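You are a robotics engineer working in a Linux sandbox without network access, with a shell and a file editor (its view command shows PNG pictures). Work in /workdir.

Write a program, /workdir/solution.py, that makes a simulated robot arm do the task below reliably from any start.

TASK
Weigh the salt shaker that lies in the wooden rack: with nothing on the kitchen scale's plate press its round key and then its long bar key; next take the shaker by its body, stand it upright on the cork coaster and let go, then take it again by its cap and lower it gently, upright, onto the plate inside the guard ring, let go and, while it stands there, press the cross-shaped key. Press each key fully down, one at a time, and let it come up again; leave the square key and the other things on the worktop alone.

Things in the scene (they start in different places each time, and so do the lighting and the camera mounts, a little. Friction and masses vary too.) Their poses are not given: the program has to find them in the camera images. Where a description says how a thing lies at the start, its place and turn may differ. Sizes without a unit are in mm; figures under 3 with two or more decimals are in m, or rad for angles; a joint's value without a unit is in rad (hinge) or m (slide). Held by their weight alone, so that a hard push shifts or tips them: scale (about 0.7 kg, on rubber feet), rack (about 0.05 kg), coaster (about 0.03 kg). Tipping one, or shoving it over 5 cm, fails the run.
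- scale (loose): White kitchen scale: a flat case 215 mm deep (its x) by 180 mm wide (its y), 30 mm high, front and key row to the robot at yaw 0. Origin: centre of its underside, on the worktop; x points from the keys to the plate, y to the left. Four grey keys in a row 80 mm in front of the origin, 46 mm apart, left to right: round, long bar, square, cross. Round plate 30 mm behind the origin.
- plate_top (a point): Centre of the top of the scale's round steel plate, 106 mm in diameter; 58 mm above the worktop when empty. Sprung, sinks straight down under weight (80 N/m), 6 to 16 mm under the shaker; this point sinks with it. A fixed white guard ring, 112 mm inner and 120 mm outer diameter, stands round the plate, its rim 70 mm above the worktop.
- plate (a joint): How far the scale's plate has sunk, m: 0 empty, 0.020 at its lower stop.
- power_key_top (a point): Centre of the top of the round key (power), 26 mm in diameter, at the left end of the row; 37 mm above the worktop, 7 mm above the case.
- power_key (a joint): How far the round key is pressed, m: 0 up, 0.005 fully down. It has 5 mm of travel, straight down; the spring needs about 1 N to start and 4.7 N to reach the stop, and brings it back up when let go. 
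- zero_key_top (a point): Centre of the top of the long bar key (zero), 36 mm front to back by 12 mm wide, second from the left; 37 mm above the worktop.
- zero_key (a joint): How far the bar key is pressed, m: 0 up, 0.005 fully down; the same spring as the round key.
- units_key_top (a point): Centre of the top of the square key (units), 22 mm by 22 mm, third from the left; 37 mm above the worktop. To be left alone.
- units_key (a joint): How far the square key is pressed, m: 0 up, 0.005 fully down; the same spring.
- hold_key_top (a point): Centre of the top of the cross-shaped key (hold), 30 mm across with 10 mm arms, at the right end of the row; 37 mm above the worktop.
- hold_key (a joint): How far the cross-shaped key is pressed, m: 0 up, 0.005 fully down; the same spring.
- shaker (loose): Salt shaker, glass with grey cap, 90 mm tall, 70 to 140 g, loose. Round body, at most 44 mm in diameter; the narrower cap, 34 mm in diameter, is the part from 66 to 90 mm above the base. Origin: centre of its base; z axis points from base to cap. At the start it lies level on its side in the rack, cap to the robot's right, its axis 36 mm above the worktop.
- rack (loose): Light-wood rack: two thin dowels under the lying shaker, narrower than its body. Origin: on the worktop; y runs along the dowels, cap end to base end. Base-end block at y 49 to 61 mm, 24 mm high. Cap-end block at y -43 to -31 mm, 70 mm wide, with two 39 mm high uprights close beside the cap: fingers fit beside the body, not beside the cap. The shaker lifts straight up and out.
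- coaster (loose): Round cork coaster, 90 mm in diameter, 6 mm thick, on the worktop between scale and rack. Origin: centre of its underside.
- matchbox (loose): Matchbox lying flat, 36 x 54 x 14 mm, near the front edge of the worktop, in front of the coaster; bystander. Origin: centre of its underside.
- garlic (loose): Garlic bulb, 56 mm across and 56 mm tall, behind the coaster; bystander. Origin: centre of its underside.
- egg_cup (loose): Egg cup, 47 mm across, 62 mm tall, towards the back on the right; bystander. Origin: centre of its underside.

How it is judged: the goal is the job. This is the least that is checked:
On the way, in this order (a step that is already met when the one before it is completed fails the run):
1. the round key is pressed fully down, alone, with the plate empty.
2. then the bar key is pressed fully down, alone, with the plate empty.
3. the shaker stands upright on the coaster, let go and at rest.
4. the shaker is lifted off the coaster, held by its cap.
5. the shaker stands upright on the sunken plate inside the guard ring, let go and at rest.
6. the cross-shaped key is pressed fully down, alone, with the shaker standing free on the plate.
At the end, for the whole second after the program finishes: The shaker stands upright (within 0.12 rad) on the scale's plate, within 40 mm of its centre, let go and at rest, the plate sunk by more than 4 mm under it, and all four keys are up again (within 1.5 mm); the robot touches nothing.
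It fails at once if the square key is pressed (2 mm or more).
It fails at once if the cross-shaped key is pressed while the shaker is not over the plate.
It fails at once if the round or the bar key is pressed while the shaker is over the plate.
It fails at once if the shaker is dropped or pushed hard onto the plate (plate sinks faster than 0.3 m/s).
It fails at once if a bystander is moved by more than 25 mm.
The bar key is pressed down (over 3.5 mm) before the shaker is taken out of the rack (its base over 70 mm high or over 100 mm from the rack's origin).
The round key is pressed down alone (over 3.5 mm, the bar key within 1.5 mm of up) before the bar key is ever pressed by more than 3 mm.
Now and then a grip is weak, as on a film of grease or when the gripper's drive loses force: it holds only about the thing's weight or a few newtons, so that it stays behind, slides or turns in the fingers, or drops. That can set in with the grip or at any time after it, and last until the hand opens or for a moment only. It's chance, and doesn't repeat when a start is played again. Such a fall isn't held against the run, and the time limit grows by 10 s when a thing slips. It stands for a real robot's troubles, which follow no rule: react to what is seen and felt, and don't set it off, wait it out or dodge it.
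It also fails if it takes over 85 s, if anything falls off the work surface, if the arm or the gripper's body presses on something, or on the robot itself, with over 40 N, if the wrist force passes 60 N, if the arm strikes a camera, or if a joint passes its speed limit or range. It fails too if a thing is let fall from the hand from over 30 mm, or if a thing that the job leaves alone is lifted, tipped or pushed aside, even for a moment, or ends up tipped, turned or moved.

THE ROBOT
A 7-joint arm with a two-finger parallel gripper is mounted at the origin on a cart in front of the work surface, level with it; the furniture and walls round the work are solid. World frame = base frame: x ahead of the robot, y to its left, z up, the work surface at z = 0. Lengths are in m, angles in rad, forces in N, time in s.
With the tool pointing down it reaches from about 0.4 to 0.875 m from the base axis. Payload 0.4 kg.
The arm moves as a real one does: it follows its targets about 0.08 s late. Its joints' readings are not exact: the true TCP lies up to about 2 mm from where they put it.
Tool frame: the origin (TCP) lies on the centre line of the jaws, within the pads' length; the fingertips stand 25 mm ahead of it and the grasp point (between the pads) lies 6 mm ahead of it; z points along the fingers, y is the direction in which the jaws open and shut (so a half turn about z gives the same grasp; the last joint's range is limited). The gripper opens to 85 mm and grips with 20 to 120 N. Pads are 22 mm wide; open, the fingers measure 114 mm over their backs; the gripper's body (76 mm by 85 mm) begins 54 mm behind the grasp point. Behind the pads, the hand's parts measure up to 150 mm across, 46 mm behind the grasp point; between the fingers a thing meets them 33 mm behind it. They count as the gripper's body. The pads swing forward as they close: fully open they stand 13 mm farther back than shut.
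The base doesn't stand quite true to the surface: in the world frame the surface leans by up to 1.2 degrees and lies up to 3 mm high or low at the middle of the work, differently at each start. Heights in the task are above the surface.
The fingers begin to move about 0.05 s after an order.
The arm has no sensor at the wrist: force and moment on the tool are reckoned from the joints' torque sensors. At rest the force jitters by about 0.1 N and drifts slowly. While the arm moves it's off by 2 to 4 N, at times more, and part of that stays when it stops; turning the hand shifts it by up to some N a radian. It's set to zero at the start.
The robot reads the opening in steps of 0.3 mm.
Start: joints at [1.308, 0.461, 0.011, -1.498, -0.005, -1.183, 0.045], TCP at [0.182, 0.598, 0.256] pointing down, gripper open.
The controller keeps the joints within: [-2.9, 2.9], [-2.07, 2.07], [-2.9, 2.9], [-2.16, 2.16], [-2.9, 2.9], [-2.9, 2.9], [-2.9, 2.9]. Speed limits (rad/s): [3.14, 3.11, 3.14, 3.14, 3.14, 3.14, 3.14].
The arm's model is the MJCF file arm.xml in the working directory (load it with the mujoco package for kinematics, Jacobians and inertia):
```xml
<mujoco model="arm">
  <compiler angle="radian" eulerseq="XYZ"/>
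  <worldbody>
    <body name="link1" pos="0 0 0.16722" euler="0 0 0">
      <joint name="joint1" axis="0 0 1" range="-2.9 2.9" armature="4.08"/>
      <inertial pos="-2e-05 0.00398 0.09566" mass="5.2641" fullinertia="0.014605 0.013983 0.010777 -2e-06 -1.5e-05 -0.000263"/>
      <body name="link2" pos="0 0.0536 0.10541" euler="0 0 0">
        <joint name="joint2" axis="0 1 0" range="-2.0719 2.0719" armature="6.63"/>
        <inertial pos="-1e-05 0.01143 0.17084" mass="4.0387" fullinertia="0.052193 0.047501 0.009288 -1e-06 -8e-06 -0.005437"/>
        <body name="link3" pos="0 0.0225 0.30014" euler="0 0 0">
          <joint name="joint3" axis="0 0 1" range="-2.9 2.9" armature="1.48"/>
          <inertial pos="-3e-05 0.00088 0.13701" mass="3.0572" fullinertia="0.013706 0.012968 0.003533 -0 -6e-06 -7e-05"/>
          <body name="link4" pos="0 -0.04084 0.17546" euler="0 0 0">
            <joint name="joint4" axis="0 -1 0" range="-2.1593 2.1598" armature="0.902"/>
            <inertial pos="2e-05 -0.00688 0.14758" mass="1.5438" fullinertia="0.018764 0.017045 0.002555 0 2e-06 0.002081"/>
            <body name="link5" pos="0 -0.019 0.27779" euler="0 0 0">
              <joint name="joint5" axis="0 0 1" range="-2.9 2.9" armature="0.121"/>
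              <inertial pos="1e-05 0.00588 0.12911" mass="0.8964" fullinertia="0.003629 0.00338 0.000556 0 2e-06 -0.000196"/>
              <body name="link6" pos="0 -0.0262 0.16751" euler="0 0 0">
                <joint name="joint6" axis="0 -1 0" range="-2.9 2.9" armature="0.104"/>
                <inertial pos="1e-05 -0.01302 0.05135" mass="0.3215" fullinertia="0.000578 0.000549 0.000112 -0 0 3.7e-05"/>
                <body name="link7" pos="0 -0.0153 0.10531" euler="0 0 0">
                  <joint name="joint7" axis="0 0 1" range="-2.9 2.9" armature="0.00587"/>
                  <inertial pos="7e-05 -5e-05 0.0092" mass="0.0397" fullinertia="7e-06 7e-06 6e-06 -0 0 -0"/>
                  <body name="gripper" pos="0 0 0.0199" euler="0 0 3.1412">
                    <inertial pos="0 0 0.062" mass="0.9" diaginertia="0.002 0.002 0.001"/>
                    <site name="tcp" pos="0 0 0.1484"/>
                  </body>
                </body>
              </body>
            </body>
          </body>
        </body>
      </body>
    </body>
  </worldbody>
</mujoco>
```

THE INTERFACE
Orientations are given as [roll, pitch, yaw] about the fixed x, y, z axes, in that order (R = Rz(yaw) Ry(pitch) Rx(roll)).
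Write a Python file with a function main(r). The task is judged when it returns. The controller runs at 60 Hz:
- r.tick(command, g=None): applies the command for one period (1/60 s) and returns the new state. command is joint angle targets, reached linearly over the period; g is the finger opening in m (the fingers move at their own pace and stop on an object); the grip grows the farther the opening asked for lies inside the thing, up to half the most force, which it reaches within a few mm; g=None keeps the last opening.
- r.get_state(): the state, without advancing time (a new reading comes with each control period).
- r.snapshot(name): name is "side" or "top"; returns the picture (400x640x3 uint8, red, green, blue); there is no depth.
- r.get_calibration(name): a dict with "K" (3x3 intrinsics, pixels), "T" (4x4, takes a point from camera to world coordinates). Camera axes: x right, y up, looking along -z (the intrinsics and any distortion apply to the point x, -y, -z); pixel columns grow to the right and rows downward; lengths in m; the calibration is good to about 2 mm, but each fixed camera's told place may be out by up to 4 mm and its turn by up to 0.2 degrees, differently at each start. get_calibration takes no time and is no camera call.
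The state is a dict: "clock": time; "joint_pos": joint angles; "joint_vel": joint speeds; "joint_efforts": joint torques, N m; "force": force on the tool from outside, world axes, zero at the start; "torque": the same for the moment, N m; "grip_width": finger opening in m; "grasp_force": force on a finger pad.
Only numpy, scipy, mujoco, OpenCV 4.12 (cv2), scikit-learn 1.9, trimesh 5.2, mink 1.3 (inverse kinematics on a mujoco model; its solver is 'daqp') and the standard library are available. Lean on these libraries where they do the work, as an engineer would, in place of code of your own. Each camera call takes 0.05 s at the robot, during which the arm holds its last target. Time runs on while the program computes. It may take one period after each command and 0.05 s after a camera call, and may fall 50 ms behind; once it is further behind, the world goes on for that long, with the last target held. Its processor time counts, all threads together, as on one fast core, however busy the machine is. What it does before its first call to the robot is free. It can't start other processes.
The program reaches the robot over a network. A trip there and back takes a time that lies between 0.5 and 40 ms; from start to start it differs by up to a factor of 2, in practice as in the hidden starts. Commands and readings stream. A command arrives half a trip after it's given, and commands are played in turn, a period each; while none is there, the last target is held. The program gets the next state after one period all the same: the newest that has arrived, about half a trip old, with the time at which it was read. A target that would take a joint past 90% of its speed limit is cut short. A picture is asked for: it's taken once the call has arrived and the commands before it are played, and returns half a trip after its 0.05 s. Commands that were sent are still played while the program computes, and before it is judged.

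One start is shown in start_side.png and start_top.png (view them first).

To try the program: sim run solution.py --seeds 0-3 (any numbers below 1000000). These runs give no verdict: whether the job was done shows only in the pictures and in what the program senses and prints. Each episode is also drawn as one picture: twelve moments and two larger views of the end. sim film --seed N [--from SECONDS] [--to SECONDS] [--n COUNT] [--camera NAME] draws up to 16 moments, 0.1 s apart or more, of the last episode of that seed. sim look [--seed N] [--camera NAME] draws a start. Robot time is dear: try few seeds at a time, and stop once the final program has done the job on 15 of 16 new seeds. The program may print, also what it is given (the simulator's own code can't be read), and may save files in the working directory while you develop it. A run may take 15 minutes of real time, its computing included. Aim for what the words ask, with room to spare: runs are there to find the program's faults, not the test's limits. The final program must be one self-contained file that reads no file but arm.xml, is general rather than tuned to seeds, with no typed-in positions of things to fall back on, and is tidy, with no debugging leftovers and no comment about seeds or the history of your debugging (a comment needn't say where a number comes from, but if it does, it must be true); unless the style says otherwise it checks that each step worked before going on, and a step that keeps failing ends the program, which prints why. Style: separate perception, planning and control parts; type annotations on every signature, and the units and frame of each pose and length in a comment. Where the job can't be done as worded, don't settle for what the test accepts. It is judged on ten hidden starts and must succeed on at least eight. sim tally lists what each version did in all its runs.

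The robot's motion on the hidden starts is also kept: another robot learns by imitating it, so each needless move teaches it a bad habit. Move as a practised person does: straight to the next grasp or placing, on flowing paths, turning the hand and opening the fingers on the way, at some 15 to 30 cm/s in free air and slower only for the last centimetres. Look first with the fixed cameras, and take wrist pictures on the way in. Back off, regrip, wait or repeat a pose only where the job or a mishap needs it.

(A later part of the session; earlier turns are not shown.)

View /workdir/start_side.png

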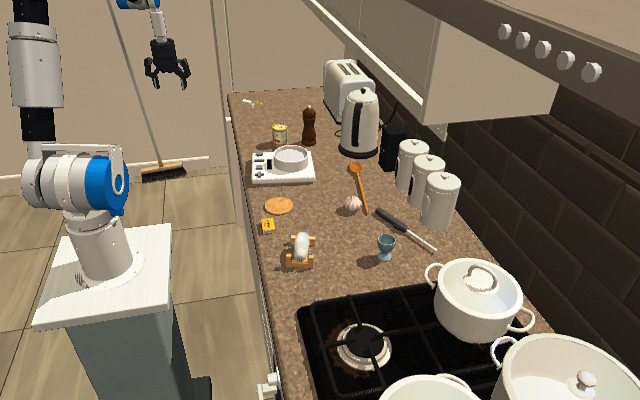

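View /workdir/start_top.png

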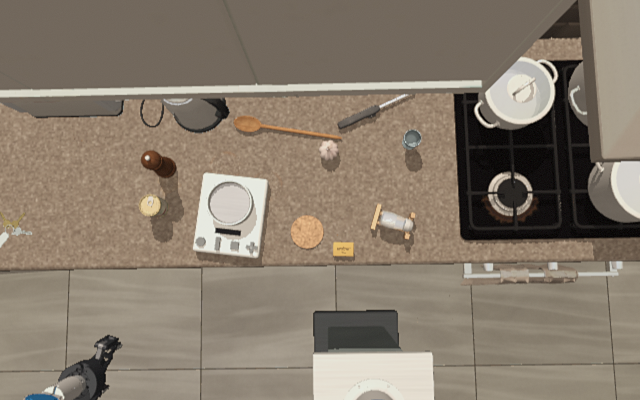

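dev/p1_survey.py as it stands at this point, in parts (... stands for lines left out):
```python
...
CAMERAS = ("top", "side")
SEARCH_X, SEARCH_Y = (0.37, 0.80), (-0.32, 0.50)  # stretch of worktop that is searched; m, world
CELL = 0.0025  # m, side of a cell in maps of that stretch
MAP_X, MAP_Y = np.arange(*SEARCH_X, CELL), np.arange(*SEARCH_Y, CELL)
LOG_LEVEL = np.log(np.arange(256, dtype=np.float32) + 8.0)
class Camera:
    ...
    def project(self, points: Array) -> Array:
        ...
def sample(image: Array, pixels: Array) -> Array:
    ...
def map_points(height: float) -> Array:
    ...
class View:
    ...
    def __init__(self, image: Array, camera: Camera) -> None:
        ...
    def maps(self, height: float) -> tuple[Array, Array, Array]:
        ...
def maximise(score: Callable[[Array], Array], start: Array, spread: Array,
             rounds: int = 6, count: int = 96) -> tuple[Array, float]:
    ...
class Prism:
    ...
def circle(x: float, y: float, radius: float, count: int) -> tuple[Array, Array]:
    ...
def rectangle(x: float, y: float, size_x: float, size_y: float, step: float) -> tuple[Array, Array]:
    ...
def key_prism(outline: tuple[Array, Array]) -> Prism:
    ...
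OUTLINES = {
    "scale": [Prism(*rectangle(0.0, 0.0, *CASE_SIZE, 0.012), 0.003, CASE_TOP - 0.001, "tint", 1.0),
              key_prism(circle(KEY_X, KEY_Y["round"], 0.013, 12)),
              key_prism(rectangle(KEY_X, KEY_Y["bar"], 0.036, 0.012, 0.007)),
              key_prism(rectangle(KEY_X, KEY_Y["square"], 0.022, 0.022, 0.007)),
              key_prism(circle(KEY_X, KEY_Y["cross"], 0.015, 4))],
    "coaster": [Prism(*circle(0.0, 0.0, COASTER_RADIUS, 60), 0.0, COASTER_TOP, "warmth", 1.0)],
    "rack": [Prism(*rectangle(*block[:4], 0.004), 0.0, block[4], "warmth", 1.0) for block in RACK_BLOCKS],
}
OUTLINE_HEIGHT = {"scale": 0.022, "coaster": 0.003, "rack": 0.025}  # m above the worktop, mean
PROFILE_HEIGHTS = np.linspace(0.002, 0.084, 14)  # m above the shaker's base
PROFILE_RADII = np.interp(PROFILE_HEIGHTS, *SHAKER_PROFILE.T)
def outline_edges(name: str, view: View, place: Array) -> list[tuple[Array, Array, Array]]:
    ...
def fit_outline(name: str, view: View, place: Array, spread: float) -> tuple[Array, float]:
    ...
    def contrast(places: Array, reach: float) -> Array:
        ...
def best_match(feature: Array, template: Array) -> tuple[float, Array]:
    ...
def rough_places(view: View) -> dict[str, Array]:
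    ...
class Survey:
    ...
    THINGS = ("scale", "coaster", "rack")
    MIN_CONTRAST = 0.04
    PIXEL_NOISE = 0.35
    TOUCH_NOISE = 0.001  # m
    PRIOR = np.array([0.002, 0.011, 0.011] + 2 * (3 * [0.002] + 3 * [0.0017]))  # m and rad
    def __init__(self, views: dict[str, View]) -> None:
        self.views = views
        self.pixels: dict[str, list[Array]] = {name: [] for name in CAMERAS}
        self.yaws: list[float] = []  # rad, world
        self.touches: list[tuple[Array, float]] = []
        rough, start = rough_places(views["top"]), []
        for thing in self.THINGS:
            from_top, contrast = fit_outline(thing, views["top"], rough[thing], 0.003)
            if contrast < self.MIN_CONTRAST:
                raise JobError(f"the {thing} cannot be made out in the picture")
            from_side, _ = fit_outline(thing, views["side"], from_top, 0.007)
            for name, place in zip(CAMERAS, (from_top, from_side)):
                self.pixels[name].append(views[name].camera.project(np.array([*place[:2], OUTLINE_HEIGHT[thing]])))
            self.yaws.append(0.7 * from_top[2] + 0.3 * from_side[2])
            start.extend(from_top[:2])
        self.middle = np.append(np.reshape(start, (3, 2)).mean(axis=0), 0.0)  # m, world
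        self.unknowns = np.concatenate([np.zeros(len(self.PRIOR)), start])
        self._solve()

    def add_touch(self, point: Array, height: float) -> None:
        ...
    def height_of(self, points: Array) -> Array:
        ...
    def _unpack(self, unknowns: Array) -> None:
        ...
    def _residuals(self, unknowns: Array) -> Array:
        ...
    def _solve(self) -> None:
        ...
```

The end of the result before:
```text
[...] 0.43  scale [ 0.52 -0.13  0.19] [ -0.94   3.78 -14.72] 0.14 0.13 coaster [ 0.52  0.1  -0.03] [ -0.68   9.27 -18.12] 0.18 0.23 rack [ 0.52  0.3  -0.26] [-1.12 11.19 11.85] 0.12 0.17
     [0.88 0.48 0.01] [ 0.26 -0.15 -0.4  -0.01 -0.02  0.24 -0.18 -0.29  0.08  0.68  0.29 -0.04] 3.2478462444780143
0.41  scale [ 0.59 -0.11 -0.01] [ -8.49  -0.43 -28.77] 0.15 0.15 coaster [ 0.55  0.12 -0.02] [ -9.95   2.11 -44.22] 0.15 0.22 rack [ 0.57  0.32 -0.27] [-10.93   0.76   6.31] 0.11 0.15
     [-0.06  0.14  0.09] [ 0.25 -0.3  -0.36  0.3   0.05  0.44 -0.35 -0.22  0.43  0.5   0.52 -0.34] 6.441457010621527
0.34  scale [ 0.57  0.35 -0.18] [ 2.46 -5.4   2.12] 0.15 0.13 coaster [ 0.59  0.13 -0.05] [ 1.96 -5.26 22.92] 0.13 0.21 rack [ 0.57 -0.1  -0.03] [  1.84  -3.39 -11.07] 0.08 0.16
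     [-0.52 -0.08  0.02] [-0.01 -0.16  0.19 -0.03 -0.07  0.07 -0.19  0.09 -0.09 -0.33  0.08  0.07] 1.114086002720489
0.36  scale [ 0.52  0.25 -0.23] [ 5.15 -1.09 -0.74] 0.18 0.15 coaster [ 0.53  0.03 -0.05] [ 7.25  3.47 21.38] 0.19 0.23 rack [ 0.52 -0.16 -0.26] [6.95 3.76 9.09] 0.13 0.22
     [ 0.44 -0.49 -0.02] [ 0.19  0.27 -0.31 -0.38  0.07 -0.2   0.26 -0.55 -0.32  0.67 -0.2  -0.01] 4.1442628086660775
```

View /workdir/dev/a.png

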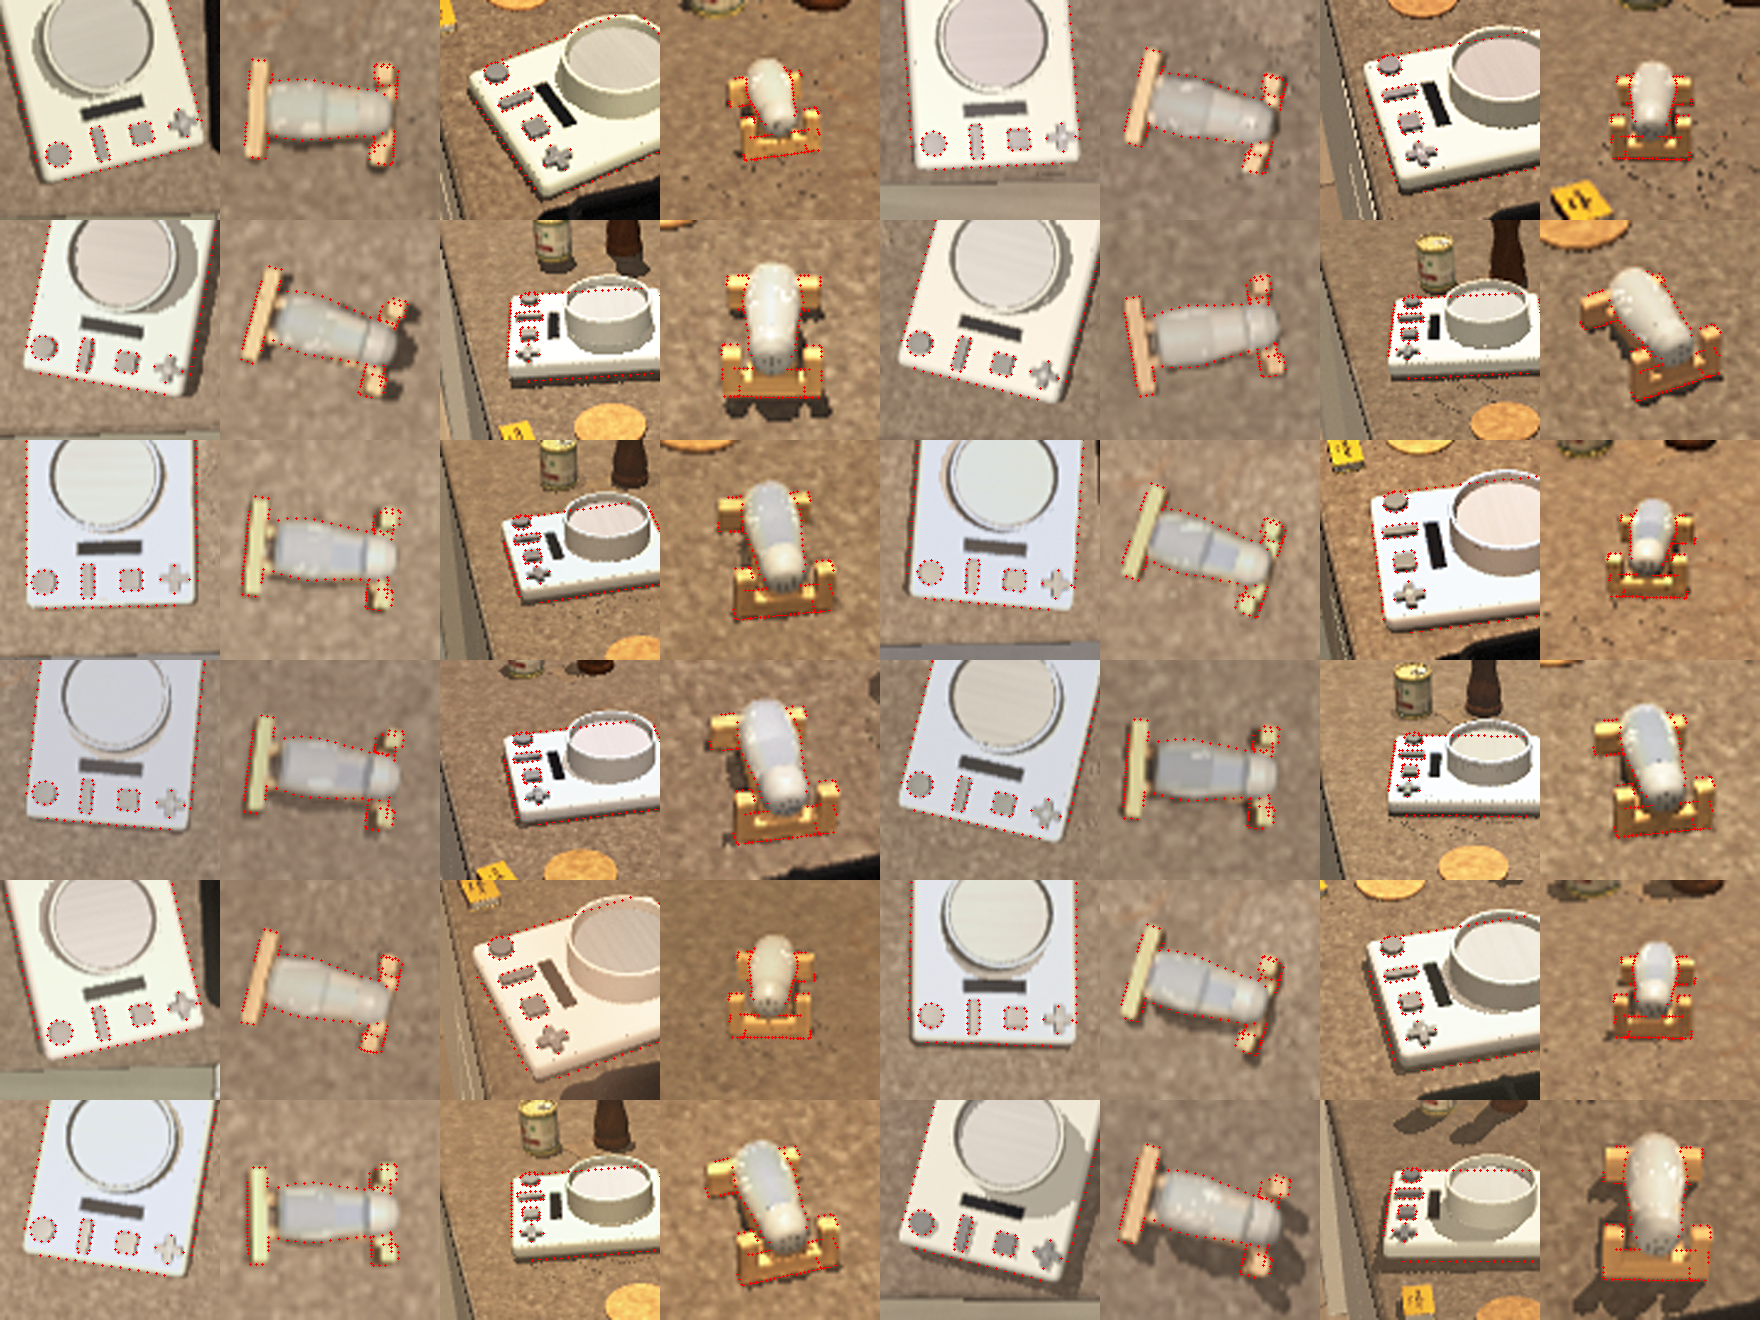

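```bash
cd /workdir/dev; sed -i 's/0.7 \* from_top\[2\] + 0.3 \* from_side\[2\]/0.8 * from_top[2] + 0.2 * from_side[2]/' p1_survey.py
cat > x_motion.py <<'E'
PERIOD = 1.0 / 60.0
FAST, TURN_RATE = 0.30, 1.3
@dataclass
class Waypoint:
    pose: Pose
    speed: float = FAST
    blend: float = 0.0
    opening: float | None = None

def time_path(start, waypoints):
    poses = np.array([start] + [w.pose for w in waypoints])
    quats = Rotation.from_matrix(poses[:, :3, :3]).as_quat()
    for i in range(1, len(quats)):
        if quats[i] @ quats[i - 1] < 0.0: quats[i] *= -1.0
    knots = np.hstack([poses[:, :3, 3], quats])
    lengths = np.maximum(np.linalg.norm(np.diff(knots[:, :3], axis=0), axis=1), 1e-6)
    share = np.linspace(0.0, 1.0, 13)[:, None]
    points, legs = [knots[:1]], [0]
    for leg, w in enumerate(waypoints):
        corner = knots[leg + 1]
        if w.blend > 0.0 and leg + 1 < len(waypoints):
            room_in = 0.5 if leg > 0 and waypoints[leg - 1].blend > 0.0 else 0.95
            room_out = 0.5 if waypoints[leg + 1].blend > 0.0 else 0.95
            entry = corner + (knots[leg] - corner) * min(room_in, w.blend / lengths[leg])
            exit_ = corner + (knots[leg + 2] - corner) * min(room_out, w.blend / lengths[leg + 1])
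            points.append((1 - share) ** 2 * entry + 2 * share * (1 - share) * corner + share ** 2 * exit_)
            legs += 7 * [leg] + 6 * [leg + 1]
        else:
            points.append(corner[None]); legs.append(leg)
    points, legs = np.vstack(points), np.array(legs)
    steps = np.diff(points, axis=0)
    speeds = np.array([w.speed for w in waypoints])[legs[1:]]
    durations = np.maximum(np.linalg.norm(steps[:, :3], axis=1) / speeds, 2.0 * np.linalg.norm(steps[:, 3:], axis=1) / TURN_RATE)
    times = np.concatenate([[0.0], np.cumsum(durations + 1e-6)])
    window = np.hanning(21)
    ticks = np.arange(-9, times[-1] / PERIOD + 10) * PERIOD
    path = np.column_stack([np.interp(ticks, times, c) for c in points.T])
    path = convolve1d(path, window / window.sum(), axis=0, mode="nearest")
    return path, legs[np.minimum(np.searchsorted(times, ticks), len(legs) - 1)]

class Kinematics:
    def __init__(self):
        self.model = mujoco.MjModel.from_xml_path("arm.xml")
        self.c = mink.Configuration(self.model)
        self.tool = mink.FrameTask("tcp", "site", 1.0, 0.3)
        self.posture = mink.PostureTask(self.model, cost=np.array([0, 0, 0.003, 0, 0, 0, 0]), gain=0.1)
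        self.posture.set_target(np.zeros(7))
        self.limits = [mink.ConfigurationLimit(self.model, min_distance_from_limits=0.02)]
    def forward(self, q):
        self.c.update(q); return self.c.get_transform_frame_to_world("tcp", "site").as_matrix()
    def inverse(self, pose, q, n=2):
        self.c.update(q); self.tool.set_target(mink.SE3.from_matrix(pose))
        for _ in range(n):
            self.c.integrate_inplace(mink.solve_ik(self.c, [self.tool, self.posture], 1.0, "daqp", damping=1e-5, limits=self.limits), 1.0)
        return self.c.q
E
cat > x_nom.py <<'E'
import pickle,time
def main(r):
    kin=Kinematics(); log=[]; pics=[]
    st=r.get_state(); q=np.array(st['joint_pos']); cur=kin.forward(q); g=0.085; tag='start'
    def tick():
        nonlocal st
        st=r.tick(q,g); log.append((tag,dict(st),cur.copy(),kin.forward(st['joint_pos']),g,q.copy()))
    def snap(t):
        d={n:r.snapshot(n) for n in CAMERAS}; pics.append((t,d,dict(st),cur.copy())); return d
    def go(wps,t,limit=None):
        nonlocal q,cur,g,tag
        tag=t
        path,legs=time_path(cur,wps); i=0; base=None; n=0; hist=[]
        while i<len(path)-1:
            rate=1
            if limit and legs[int(i)]==len(wps)-1:
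                n+=1; hist.append(st['force'][2])
                if n==12: base=np.mean(hist[-4:])
                if base is not None:
                    f=st['force'][2]-base
                    rate=np.clip((limit-f)/(limit*.6),0.3,1)
                    if f>limit: break
            i=min(i+rate,len(path)-1); k=min(int(i),len(path)-2); p=path[k]+(i-k)*(path[k+1]-path[k])
            cur=make_pose(p[:3],Rotation.from_quat(p[3:]).as_rotvec())
            if wps[legs[k]].opening is not None: g=wps[legs[k]].opening
            q=kin.inverse(cur,q); tick()
    def wait(s,t,o=None):
        nonlocal g,tag
        tag=t
        if o is not None: g=o
        for _ in range(int(s*60)): tick()
    d=snap('start'); cal={n:r.get_calibration(n) for n in CAMERAS}
    S=Survey({n:View(d[n],Camera(np.array(cal[n]['K']),np.array(cal[n]['T']))) for n in CAMERAS})
    def down(frame,p):
        return frame@make_pose(p)@np.array([[0,-1,0,0],[-1,0,0,0],[0,0,-1,0],[0,0,0,1.]])
    D=np.array([[0,-1,0,0],[-1,0,0,0],[0,0,-1,0],[0,0,0,1.]])
    print('start y',cur[:3,1])
    def key(k):
        T=down(S.scale,(KEY_X,KEY_Y[k],KEY_TOP))
        rad=np.hypot(*T[:2,3]); lean=max(0,0.455-rad)/0.3
        T[:3,:3]=make_pose(rotvec=np.cross([0,0,1],unit(T[:3,3]))*lean)[:3,:3]@T[:3,:3]
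        return T@make_pose((0,0,-FINGERTIP))
    up=lambda T,h: shifted(T,S.up*h)
    for k in ('round','bar'):
        T=key(k)
        if k=='round':
            M=up(T,.1); m=(M[:3,3]+cur[:3,3])/2; m[:2]*=max(1,.48/np.hypot(*m[:2])); M=make_pose(m,Rotation.from_matrix([cur[:3,:3],T[:3,:3]]).mean().as_rotvec())
            w=[Waypoint(M,blend=.2,opening=0),Waypoint(up(T,.05),blend=.04)]
        else: w=[Waypoint(up(cur,.025),.15,.012),Waypoint(up(T,.02),.15,.01)]
        go(w+[Waypoint(up(T,.012),.15),Waypoint(up(T,-.014),.025)],k,9.)
        wait(.25,k+'_hold')
        tip=transform(kin.forward(st['joint_pos']),(0,0,FINGERTIP)); print(k,'tip height',S.height_of(tip))
        S.add_touch(tip,KEY_TOP-KEY_TRAVEL); print(S.unknowns[:3])
    a=np.radians(35); h=0.038
    G=S.rack@make_pose((0,.045-h,.036),(a,0,0))@D@make_pose((0,0,-GRASP_POINT-.001))
    shaker=S.rack@make_pose(RACK_SHAKER_BASE,(np.pi/2,0,0))
    inhand=np.linalg.inv(G)@shaker
    go([Waypoint(up(cur,.08),blend=.05),Waypoint(up(G,.1),blend=.06,opening=.075),Waypoint(up(G,.025),.2),Waypoint(G,.08)],'torack')
    wait(.8,'close',0.02); snap('rack')
    P=S.coaster.copy(); P[:3,:3]=S.worktop[:3,:3]
    P=P@make_pose((0,0,COASTER_TOP))@np.linalg.inv(inhand)
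    go([Waypoint(up(G,.07),.15,.04),Waypoint(up(P,.07),blend=.04),Waypoint(up(P,.015),.15),Waypoint(up(P,-.008),.025)],'tocoaster',4.)
    wait(.2,'down'); snap('oncoaster')
    shaker=kin.forward(st['joint_pos'])@inhand; print('base height',S.height_of(shaker[:3,3]))
    wait(.5,'open',0.075)
    C=S.worktop.copy(); C[:3,3]=shaker[:3,3]; C=down(C,(0,0,.069+FINGERTIP-.001))
    B=up(cur@make_pose((0,0,-.03)),.04)
    go([Waypoint(B,.2)],'back'); snap('free')
    go([Waypoint(up(C,.025),.2,.02),Waypoint(C,.1)],'tocap')
    wait(.8,'closecap',0.01); snap('cap')
    inhand=np.linalg.inv(cur)@shaker
    L=S.worktop.copy(); L[:3,3]=transform(S.scale,(PLATE_X,0,PLATE_TOP)); L=down(L,(0,0,.069+FINGERTIP-.001))
    go([Waypoint(up(C,.1),.2,.04),Waypoint(up(L,.048),blend=.03),Waypoint(up(L,.01),.15),Waypoint(up(L,-PLATE_SINK),.05)],'toplate')
    wait(.3,'onplate'); snap('onplate')
    wait(.6,'open2',0.06); snap('released')
    T=key('cross'); A=T.copy(); A[2,3]=cur[2,3]+.05
    go([Waypoint(up(cur,.055),.2,.02),Waypoint(A,blend=.05),Waypoint(up(T,.05),opening=0)],'tocross'); snap('overcross'); wait(.3,'w')
    go([Waypoint(up(T,.01),.15),Waypoint(up(T,-.014),.025)],'cross',9.)
    wait(.2,'cross_hold'); print('tip height',S.height_of(transform(kin.forward(st['joint_pos']),(0,0,FINGERTIP))))
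    go([Waypoint(up(T,.04),.15)],'end'); snap('end')
    f='dev/log/%d.pkl'%(time.time()*1000); print(f)
    pickle.dump((log,pics,cal,S.unknowns,[S.scale,S.coaster,S.rack]),open(f,'wb'))
E
mkdir -p log; cat p0_head.py p1_survey.py x_motion.py x_nom.py > nom.py; cd ..; time sim run dev/nom.py --seeds 0-1
```

```text
seed 0: ran (23.21 s, 0.1 s of it while the program computed)
  peaks (forces smoothed over 0.04 s; joint_speed as a share of its limit): {'wrist_N': 22.69, 'joint_speed': 0.66}
  printed:
    start y [ 9.56867285e-01 -2.90525371e-01 -8.88948948e-05]
    round tip height 0.03660190909624685
    [0.00264097 0.01321509 0.00456519]
    bar tip height 0.03257903145018478
    [0.00282404 0.01328894 0.00541341]
    base height 0.007580391863861583
    tip height 0.032245621627424864
    dev/log/1799216770744.pkl
seed 1: ran (23.67 s, 0.09 s of it while the program computed)
  peaks (forces smoothed over 0.04 s; joint_speed as a share of its limit): {'wrist_N': 32.93, 'joint_speed': 0.55}
  printed:
    start y [ 9.56876110e-01 -2.90496301e-01 -9.39838892e-05]
    round tip height 0.03482420252715638
    [ 0.00090125 -0.00261142  0.00535415]
    bar tip height 0.032667583306573586
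    [ 0.00107675 -0.00321262  0.00545174]
    base height 0.0053865666812520545
    tip height 0.03204986941787648
    dev/log/1799216772478.pkl
seed 0 drawn, picture: /workdir/pics/film_14_0.png
seed 1 drawn, picture: /workdir/pics/film_14_1.png
2 run

real	1m25.211s
user	0m0.065s
sys	0m0.023s
```

View /workdir/pics/film_14_0.png

```bash
cd /workdir/dev; cat > plot.py <<'E'
import pickle,sys,numpy as np,cv2
def plot(t,series,tags,W=1800,H=170):
    out=[]
    for name,ys in series:
        ys=np.array(ys).reshape(len(t),-1); im=np.full((H,W,3),255,np.uint8); lo,hi=ys.min(),ys.max()+1e-9
        X=((t-t[0])/(t[-1]-t[0])*(W-1)).astype(int)
        for i in range(1,len(t)):
            if tags[i]!=tags[i-1]:
                cv2.line(im,(X[i],0),(X[i],H),(210,210,210)); cv2.putText(im,tags[i],(X[i],30+12*(i%5)),0,.35,(120,120,120))
        if lo<0<hi: y=int(H-5-(0-lo)/(hi-lo)*(H-10)); cv2.line(im,(0,y),(W,y),(200,200,200))
        for y,c in zip(ys.T,[(0,0,255),(0,160,0),(255,0,0),(0,0,0),(0,160,160),(160,0,160),(160,160,0)]):
            cv2.polylines(im,[np.stack([X,(H-5-(y-lo)/(hi-lo)*(H-10)).astype(int)],1)],False,c)
        cv2.putText(im,f'{name} {lo:.3f}..{hi:.3f}',(5,14),0,.5,(0,0,0)); cv2.line(im,(0,H-1),(W,H-1),(0,0,0)); out.append(im)
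    return np.vstack(out)
if __name__=='__main__':
    ims=[]
    for f in sys.argv[1:]:
        log=pickle.load(open(f,'rb'))[0]
        t=np.array([l[1]['clock'] for l in log]); tags=[l[0] for l in log]
        ims.append(plot(t,[('F',[np.clip(l[1]['force'],-8,15) for l in log]),('M',[np.clip(l[1]['torque'],-1,1) for l in log]),('w,gf',[(l[1]['grip_width']*1000,l[1]['grasp_force']) for l in log]),('z',[(l[2][2,3],l[3][2,3]) for l in log]),('q',[l[5] for l in log])],tags))
    cv2.imwrite('a.png',np.vstack(ims))
E
python plot.py log/*.pkl; python - <<'E'
import pickle,glob,numpy as np
np.set_printoptions(precision=2,suppress=True)
log=pickle.load(open(sorted(glob.glob('log/*.pkl'))[1],'rb'))[0]
for a,b,n,m in (('bar','bar_hold',60,12),('tocoaster','down',30,12),('torack','close',1,40),('onplate','open2',1,24)):
    i=[l[0] for l in log].index(b); print(a)
    for l in log[i-n:i+m:2]: print('%.2f'%l[1]['clock'],l[0],'%.1f %.1f'%(l[2][2,3]*1000,l[3][2,3]*1000),l[1]['force'],'%.1f %.1f'%(l[1]['grip_width']*1000,l[1]['grasp_force']))
E
```

View /workdir/dev/a.png

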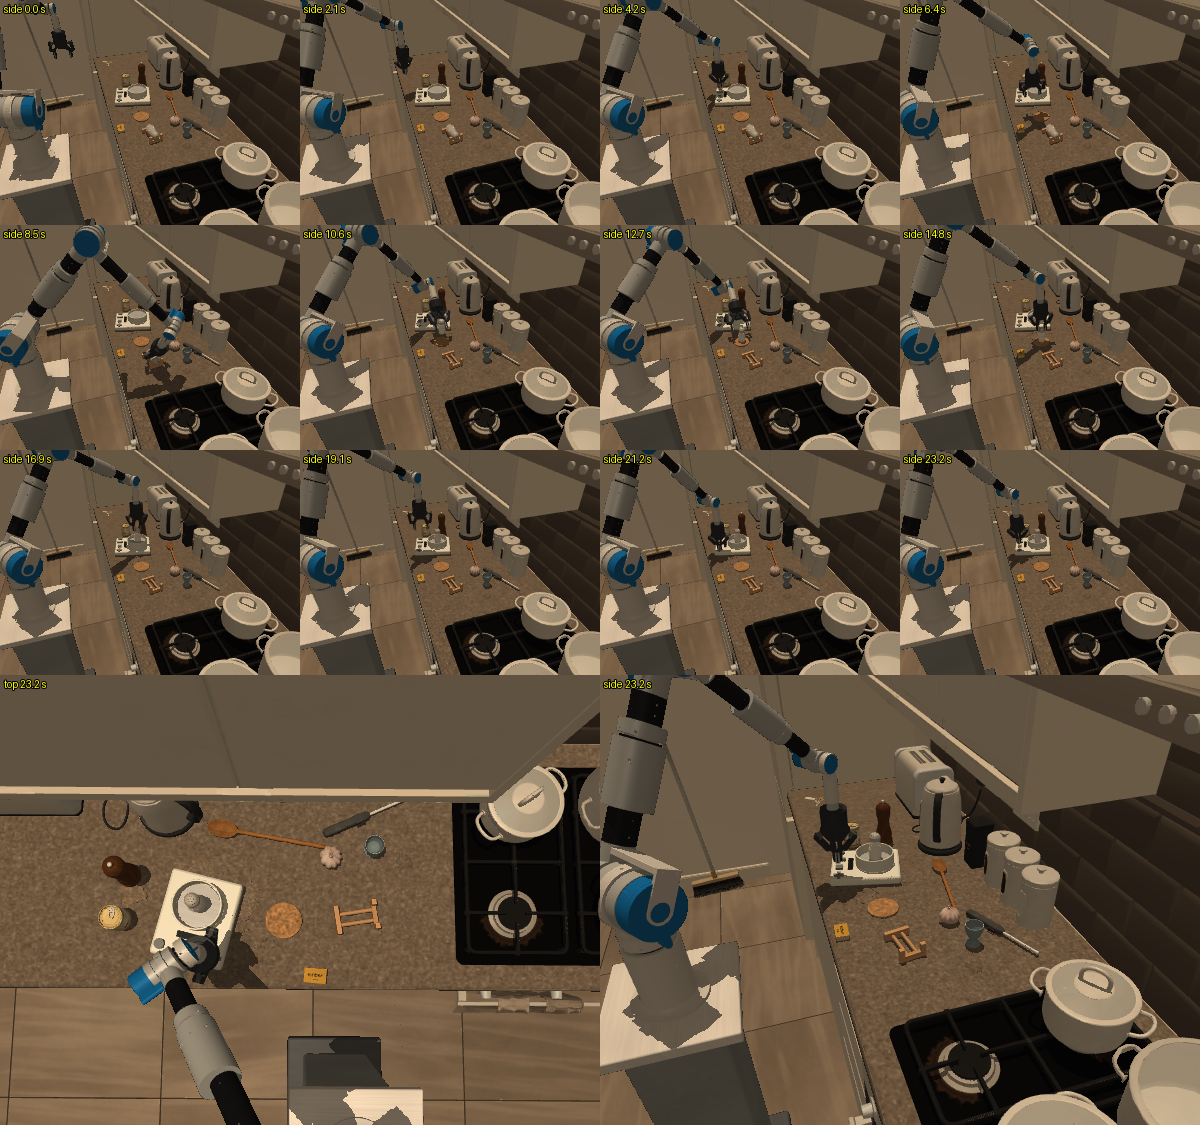

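```text
bar
4.36 bar 82.7 74.3 [-9.56  9.14 -1.29] 0.0 0.0
4.39 bar 83.0 77.2 [-9.11  8.06 -0.19] 0.0 0.0
4.42 bar 83.0 79.4 [-8.86  6.73  0.27] 0.0 0.0
4.46 bar 82.6 81.0 [-8.38  7.36 -0.12] 0.0 0.0
4.49 bar 81.6 82.7 [-7.73  7.32 -0.06] 0.0 0.0
4.53 bar 80.2 83.8 [-8.36  7.86 -0.53] 0.0 0.0
4.56 bar 78.5 84.1 [-8.03  8.01  0.38] 0.0 0.0
4.59 bar 76.7 83.5 [-8.63  7.16  0.91] 0.0 0.0
4.62 bar 75.2 82.0 [-8.61  6.48  1.07] 0.0 0.0
4.66 bar 73.9 80.0 [-8.79  6.91  0.41] 0.0 0.0
4.69 bar 72.9 77.7 [-8.5   7.33  0.17] 0.0 0.0
4.72 bar 72.0 75.6 [-8.91  7.84 -0.72] 0.0 0.0
4.76 bar 71.2 74.0 [-8.51  7.95  0.45] 0.0 0.0
4.79 bar 70.4 72.7 [-8.03  8.14  0.5 ] 0.0 0.0
4.83 bar 69.5 71.8 [-8.    8.33  0.92] 0.0 0.0
4.86 bar 68.7 71.0 [-7.79  7.49  1.11] 0.0 0.0
4.89 bar 67.9 70.4 [-8.1   7.35  1.45] 0.0 0.0
4.92 bar 67.0 69.7 [-8.51  7.26  0.8 ] 0.0 0.0
4.96 bar 66.2 69.0 [-8.25  6.94  0.52] 0.0 0.0
4.99 bar 65.4 68.3 [-8.34  6.62  0.74] 0.0 0.0
5.03 bar 64.5 67.6 [-8.03  7.23  0.73] 0.0 0.0
5.06 bar 63.7 66.8 [-8.49  7.46  0.72] 0.0 0.0
5.09 bar 62.9 66.0 [-8.32  7.5   1.01] 0.0 0.0
5.12 bar 62.0 65.0 [-7.71  7.51  2.2 ] -0.0 0.5
5.16 bar 61.2 64.2 [-7.81  7.55  3.1 ] -0.0 0.8
5.19 bar 60.4 63.3 [-7.62  7.38  3.66] -0.0 1.1
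5.22 bar 59.6 62.5 [-7.16  7.85  4.07] -0.0 1.4
5.26 bar 58.9 61.7 [-7.3   7.84  4.43] -0.0 1.7
5.29 bar 58.3 60.9 [-7.26  7.27  4.91] -0.0 2.0
5.33 bar 57.7 60.2 [-7.16  7.69  6.93] -0.0 3.1
5.36 bar_hold 57.6 59.7 [-8.56  8.52 19.48] -0.0 9.3
5.39 bar_hold 57.6 59.6 [-9.16  9.34 24.72] -0.0 11.9
5.42 bar_hold 57.6 59.6 [-9.56  9.42 25.07] -0.0 11.8
5.46 bar_hold 57.6 59.5 [-9.76  9.43 25.21] -0.0 11.9
5.49 bar_hold 57.6 59.5 [-9.8   9.46 25.24] -0.0 12.0
5.53 bar_hold 57.6 59.5 [-9.85  9.46 25.3 ] -0.0 12.0
tocoaster
11.35 tocoaster 58.6 62.1 [-7.23 10.64 -5.82] 40.0 60.4
11.38 tocoaster 57.7 61.2 [-6.78 11.05 -5.06] 40.0 60.4
11.42 tocoaster 56.9 60.4 [-7.03 10.55 -5.04] 40.0 60.4
11.45 tocoaster 56.1 59.6 [-7.11 10.26 -4.89] 40.0 60.4
11.48 tocoaster 55.2 58.8 [-6.93 10.12 -4.88] 40.0 60.4
11.52 tocoaster 54.4 57.8 [-6.83 10.31 -4.94] 40.0 60.4
11.55 tocoaster 53.6 56.9 [-6.99 10.72 -4.96] 40.0 60.4
11.58 tocoaster 52.7 55.9 [-6.77 10.86 -5.35] 40.0 60.4
11.62 tocoaster 51.9 54.9 [-7.69 10.52 -5.61] 40.0 60.4
11.65 tocoaster 51.1 53.9 [-7.31 10.19 -5.5 ] 40.0 60.4
11.68 tocoaster 50.2 52.9 [-7.82  9.94 -5.79] 40.0 60.4
11.72 tocoaster 49.4 51.9 [-7.74 10.23 -5.79] 40.0 60.4
11.75 tocoaster 48.6 50.9 [-7.56 10.92 -6.24] 40.0 60.4
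11.78 tocoaster 47.7 50.0 [-7.97 10.39 -6.17] 40.0 60.4
11.82 tocoaster 46.9 49.1 [-8.16 10.25 -5.82] 40.0 60.4
11.85 down 46.5 48.7 [-9.05 11.69  3.63] 40.0 61.1
11.88 down 46.5 48.6 [-8.64 13.09  6.34] 40.0 61.3
11.92 down 46.5 48.6 [-8.8  13.37  7.41] 40.0 61.4
11.95 down 46.5 48.5 [-8.76 13.01  7.45] 40.0 61.4
11.98 down 46.5 48.5 [-8.74 13.08  7.48] 40.0 61.4
12.02 down 46.5 48.5 [-8.74 12.99  7.44] 40.0 61.4
torack
8.24 torack 42.0 41.5 [-7.79  6.71  1.34] 75.0 0.0
8.28 close 42.0 41.4 [-8.12  6.18  1.51] 75.0 0.0
8.31 close 42.0 41.5 [-7.89  5.95  1.63] 74.4 0.0
8.34 close 42.0 41.6 [-7.49  5.82  1.66] 70.4 0.0
8.38 close 42.0 41.7 [-7.93  5.68  2.02] 65.9 0.0
8.41 close 42.0 41.7 [-7.9   5.98  1.7 ] 61.1 0.0
8.44 close 42.0 41.8 [-8.07  5.95  1.54] 55.9 0.0
8.47 close 42.0 41.8 [-8.08  5.92  1.71] 51.1 0.0
8.51 close 42.0 41.8 [-9.6   6.09  2.55] 46.0 0.6
8.54 close 42.0 41.9 [-9.09  5.    5.99] 40.9 34.2
8.57 close 42.0 42.0 [-8.79  5.04  5.24] 40.0 59.8
8.61 close 42.0 42.1 [-8.77  5.57  4.43] 40.0 60.0
8.64 close 42.0 42.1 [-8.87  5.54  4.34] 40.0 60.0
8.68 close 42.0 42.1 [-8.85  5.55  4.36] 40.0 60.0
8.71 close 42.0 42.1 [-8.85  5.51  4.35] 40.0 60.0
8.74 close 42.0 42.1 [-8.83  5.53  4.4 ] 40.0 60.0
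8.78 close 42.0 42.1 [-8.87  5.55  4.31] 40.0 60.0
8.81 close 42.0 42.1 [-8.84  5.61  4.38] 40.0 60.0
8.84 close 42.0 42.1 [-8.85  5.57  4.37] 40.0 60.0
8.88 close 42.0 42.1 [-8.87  5.56  4.38] 40.0 60.0
8.91 close 42.0 42.1 [-8.87  5.54  4.34] 40.0 60.0
onplate
17.88 onplate 141.6 141.6 [-7.66  9.4   0.4 ] 30.4 59.5
18.03 open2 141.6 141.6 [-7.75  9.47  0.4 ] 30.4 59.5
18.07 open2 141.6 141.6 [-7.73  9.47  0.59] 31.0 43.0
18.10 open2 141.6 141.5 [-7.7   9.18  0.38] 34.9 0.0
18.13 open2 141.6 141.5 [-7.62  9.04  0.43] 40.0 0.0
18.17 open2 141.6 141.4 [-7.68  8.84  0.62] 44.9 0.0
18.20 open2 141.6 141.4 [-7.55  8.73  0.66] 49.7 0.0
18.23 open2 141.6 141.4 [-7.64  8.68  0.66] 54.8 0.0
18.27 open2 141.6 141.4 [-7.63  8.65  0.67] 59.1 0.0
18.30 open2 141.6 141.4 [-7.59  8.67  0.57] 59.9 0.0
18.33 open2 141.6 141.4 [-7.63  8.6   0.59] 59.9 0.0
18.37 open2 141.6 141.4 [-7.64  8.65  0.72] 59.9 0.0
18.40 open2 141.6 141.4 [-7.6   8.64  0.68] 59.9 0.0
```

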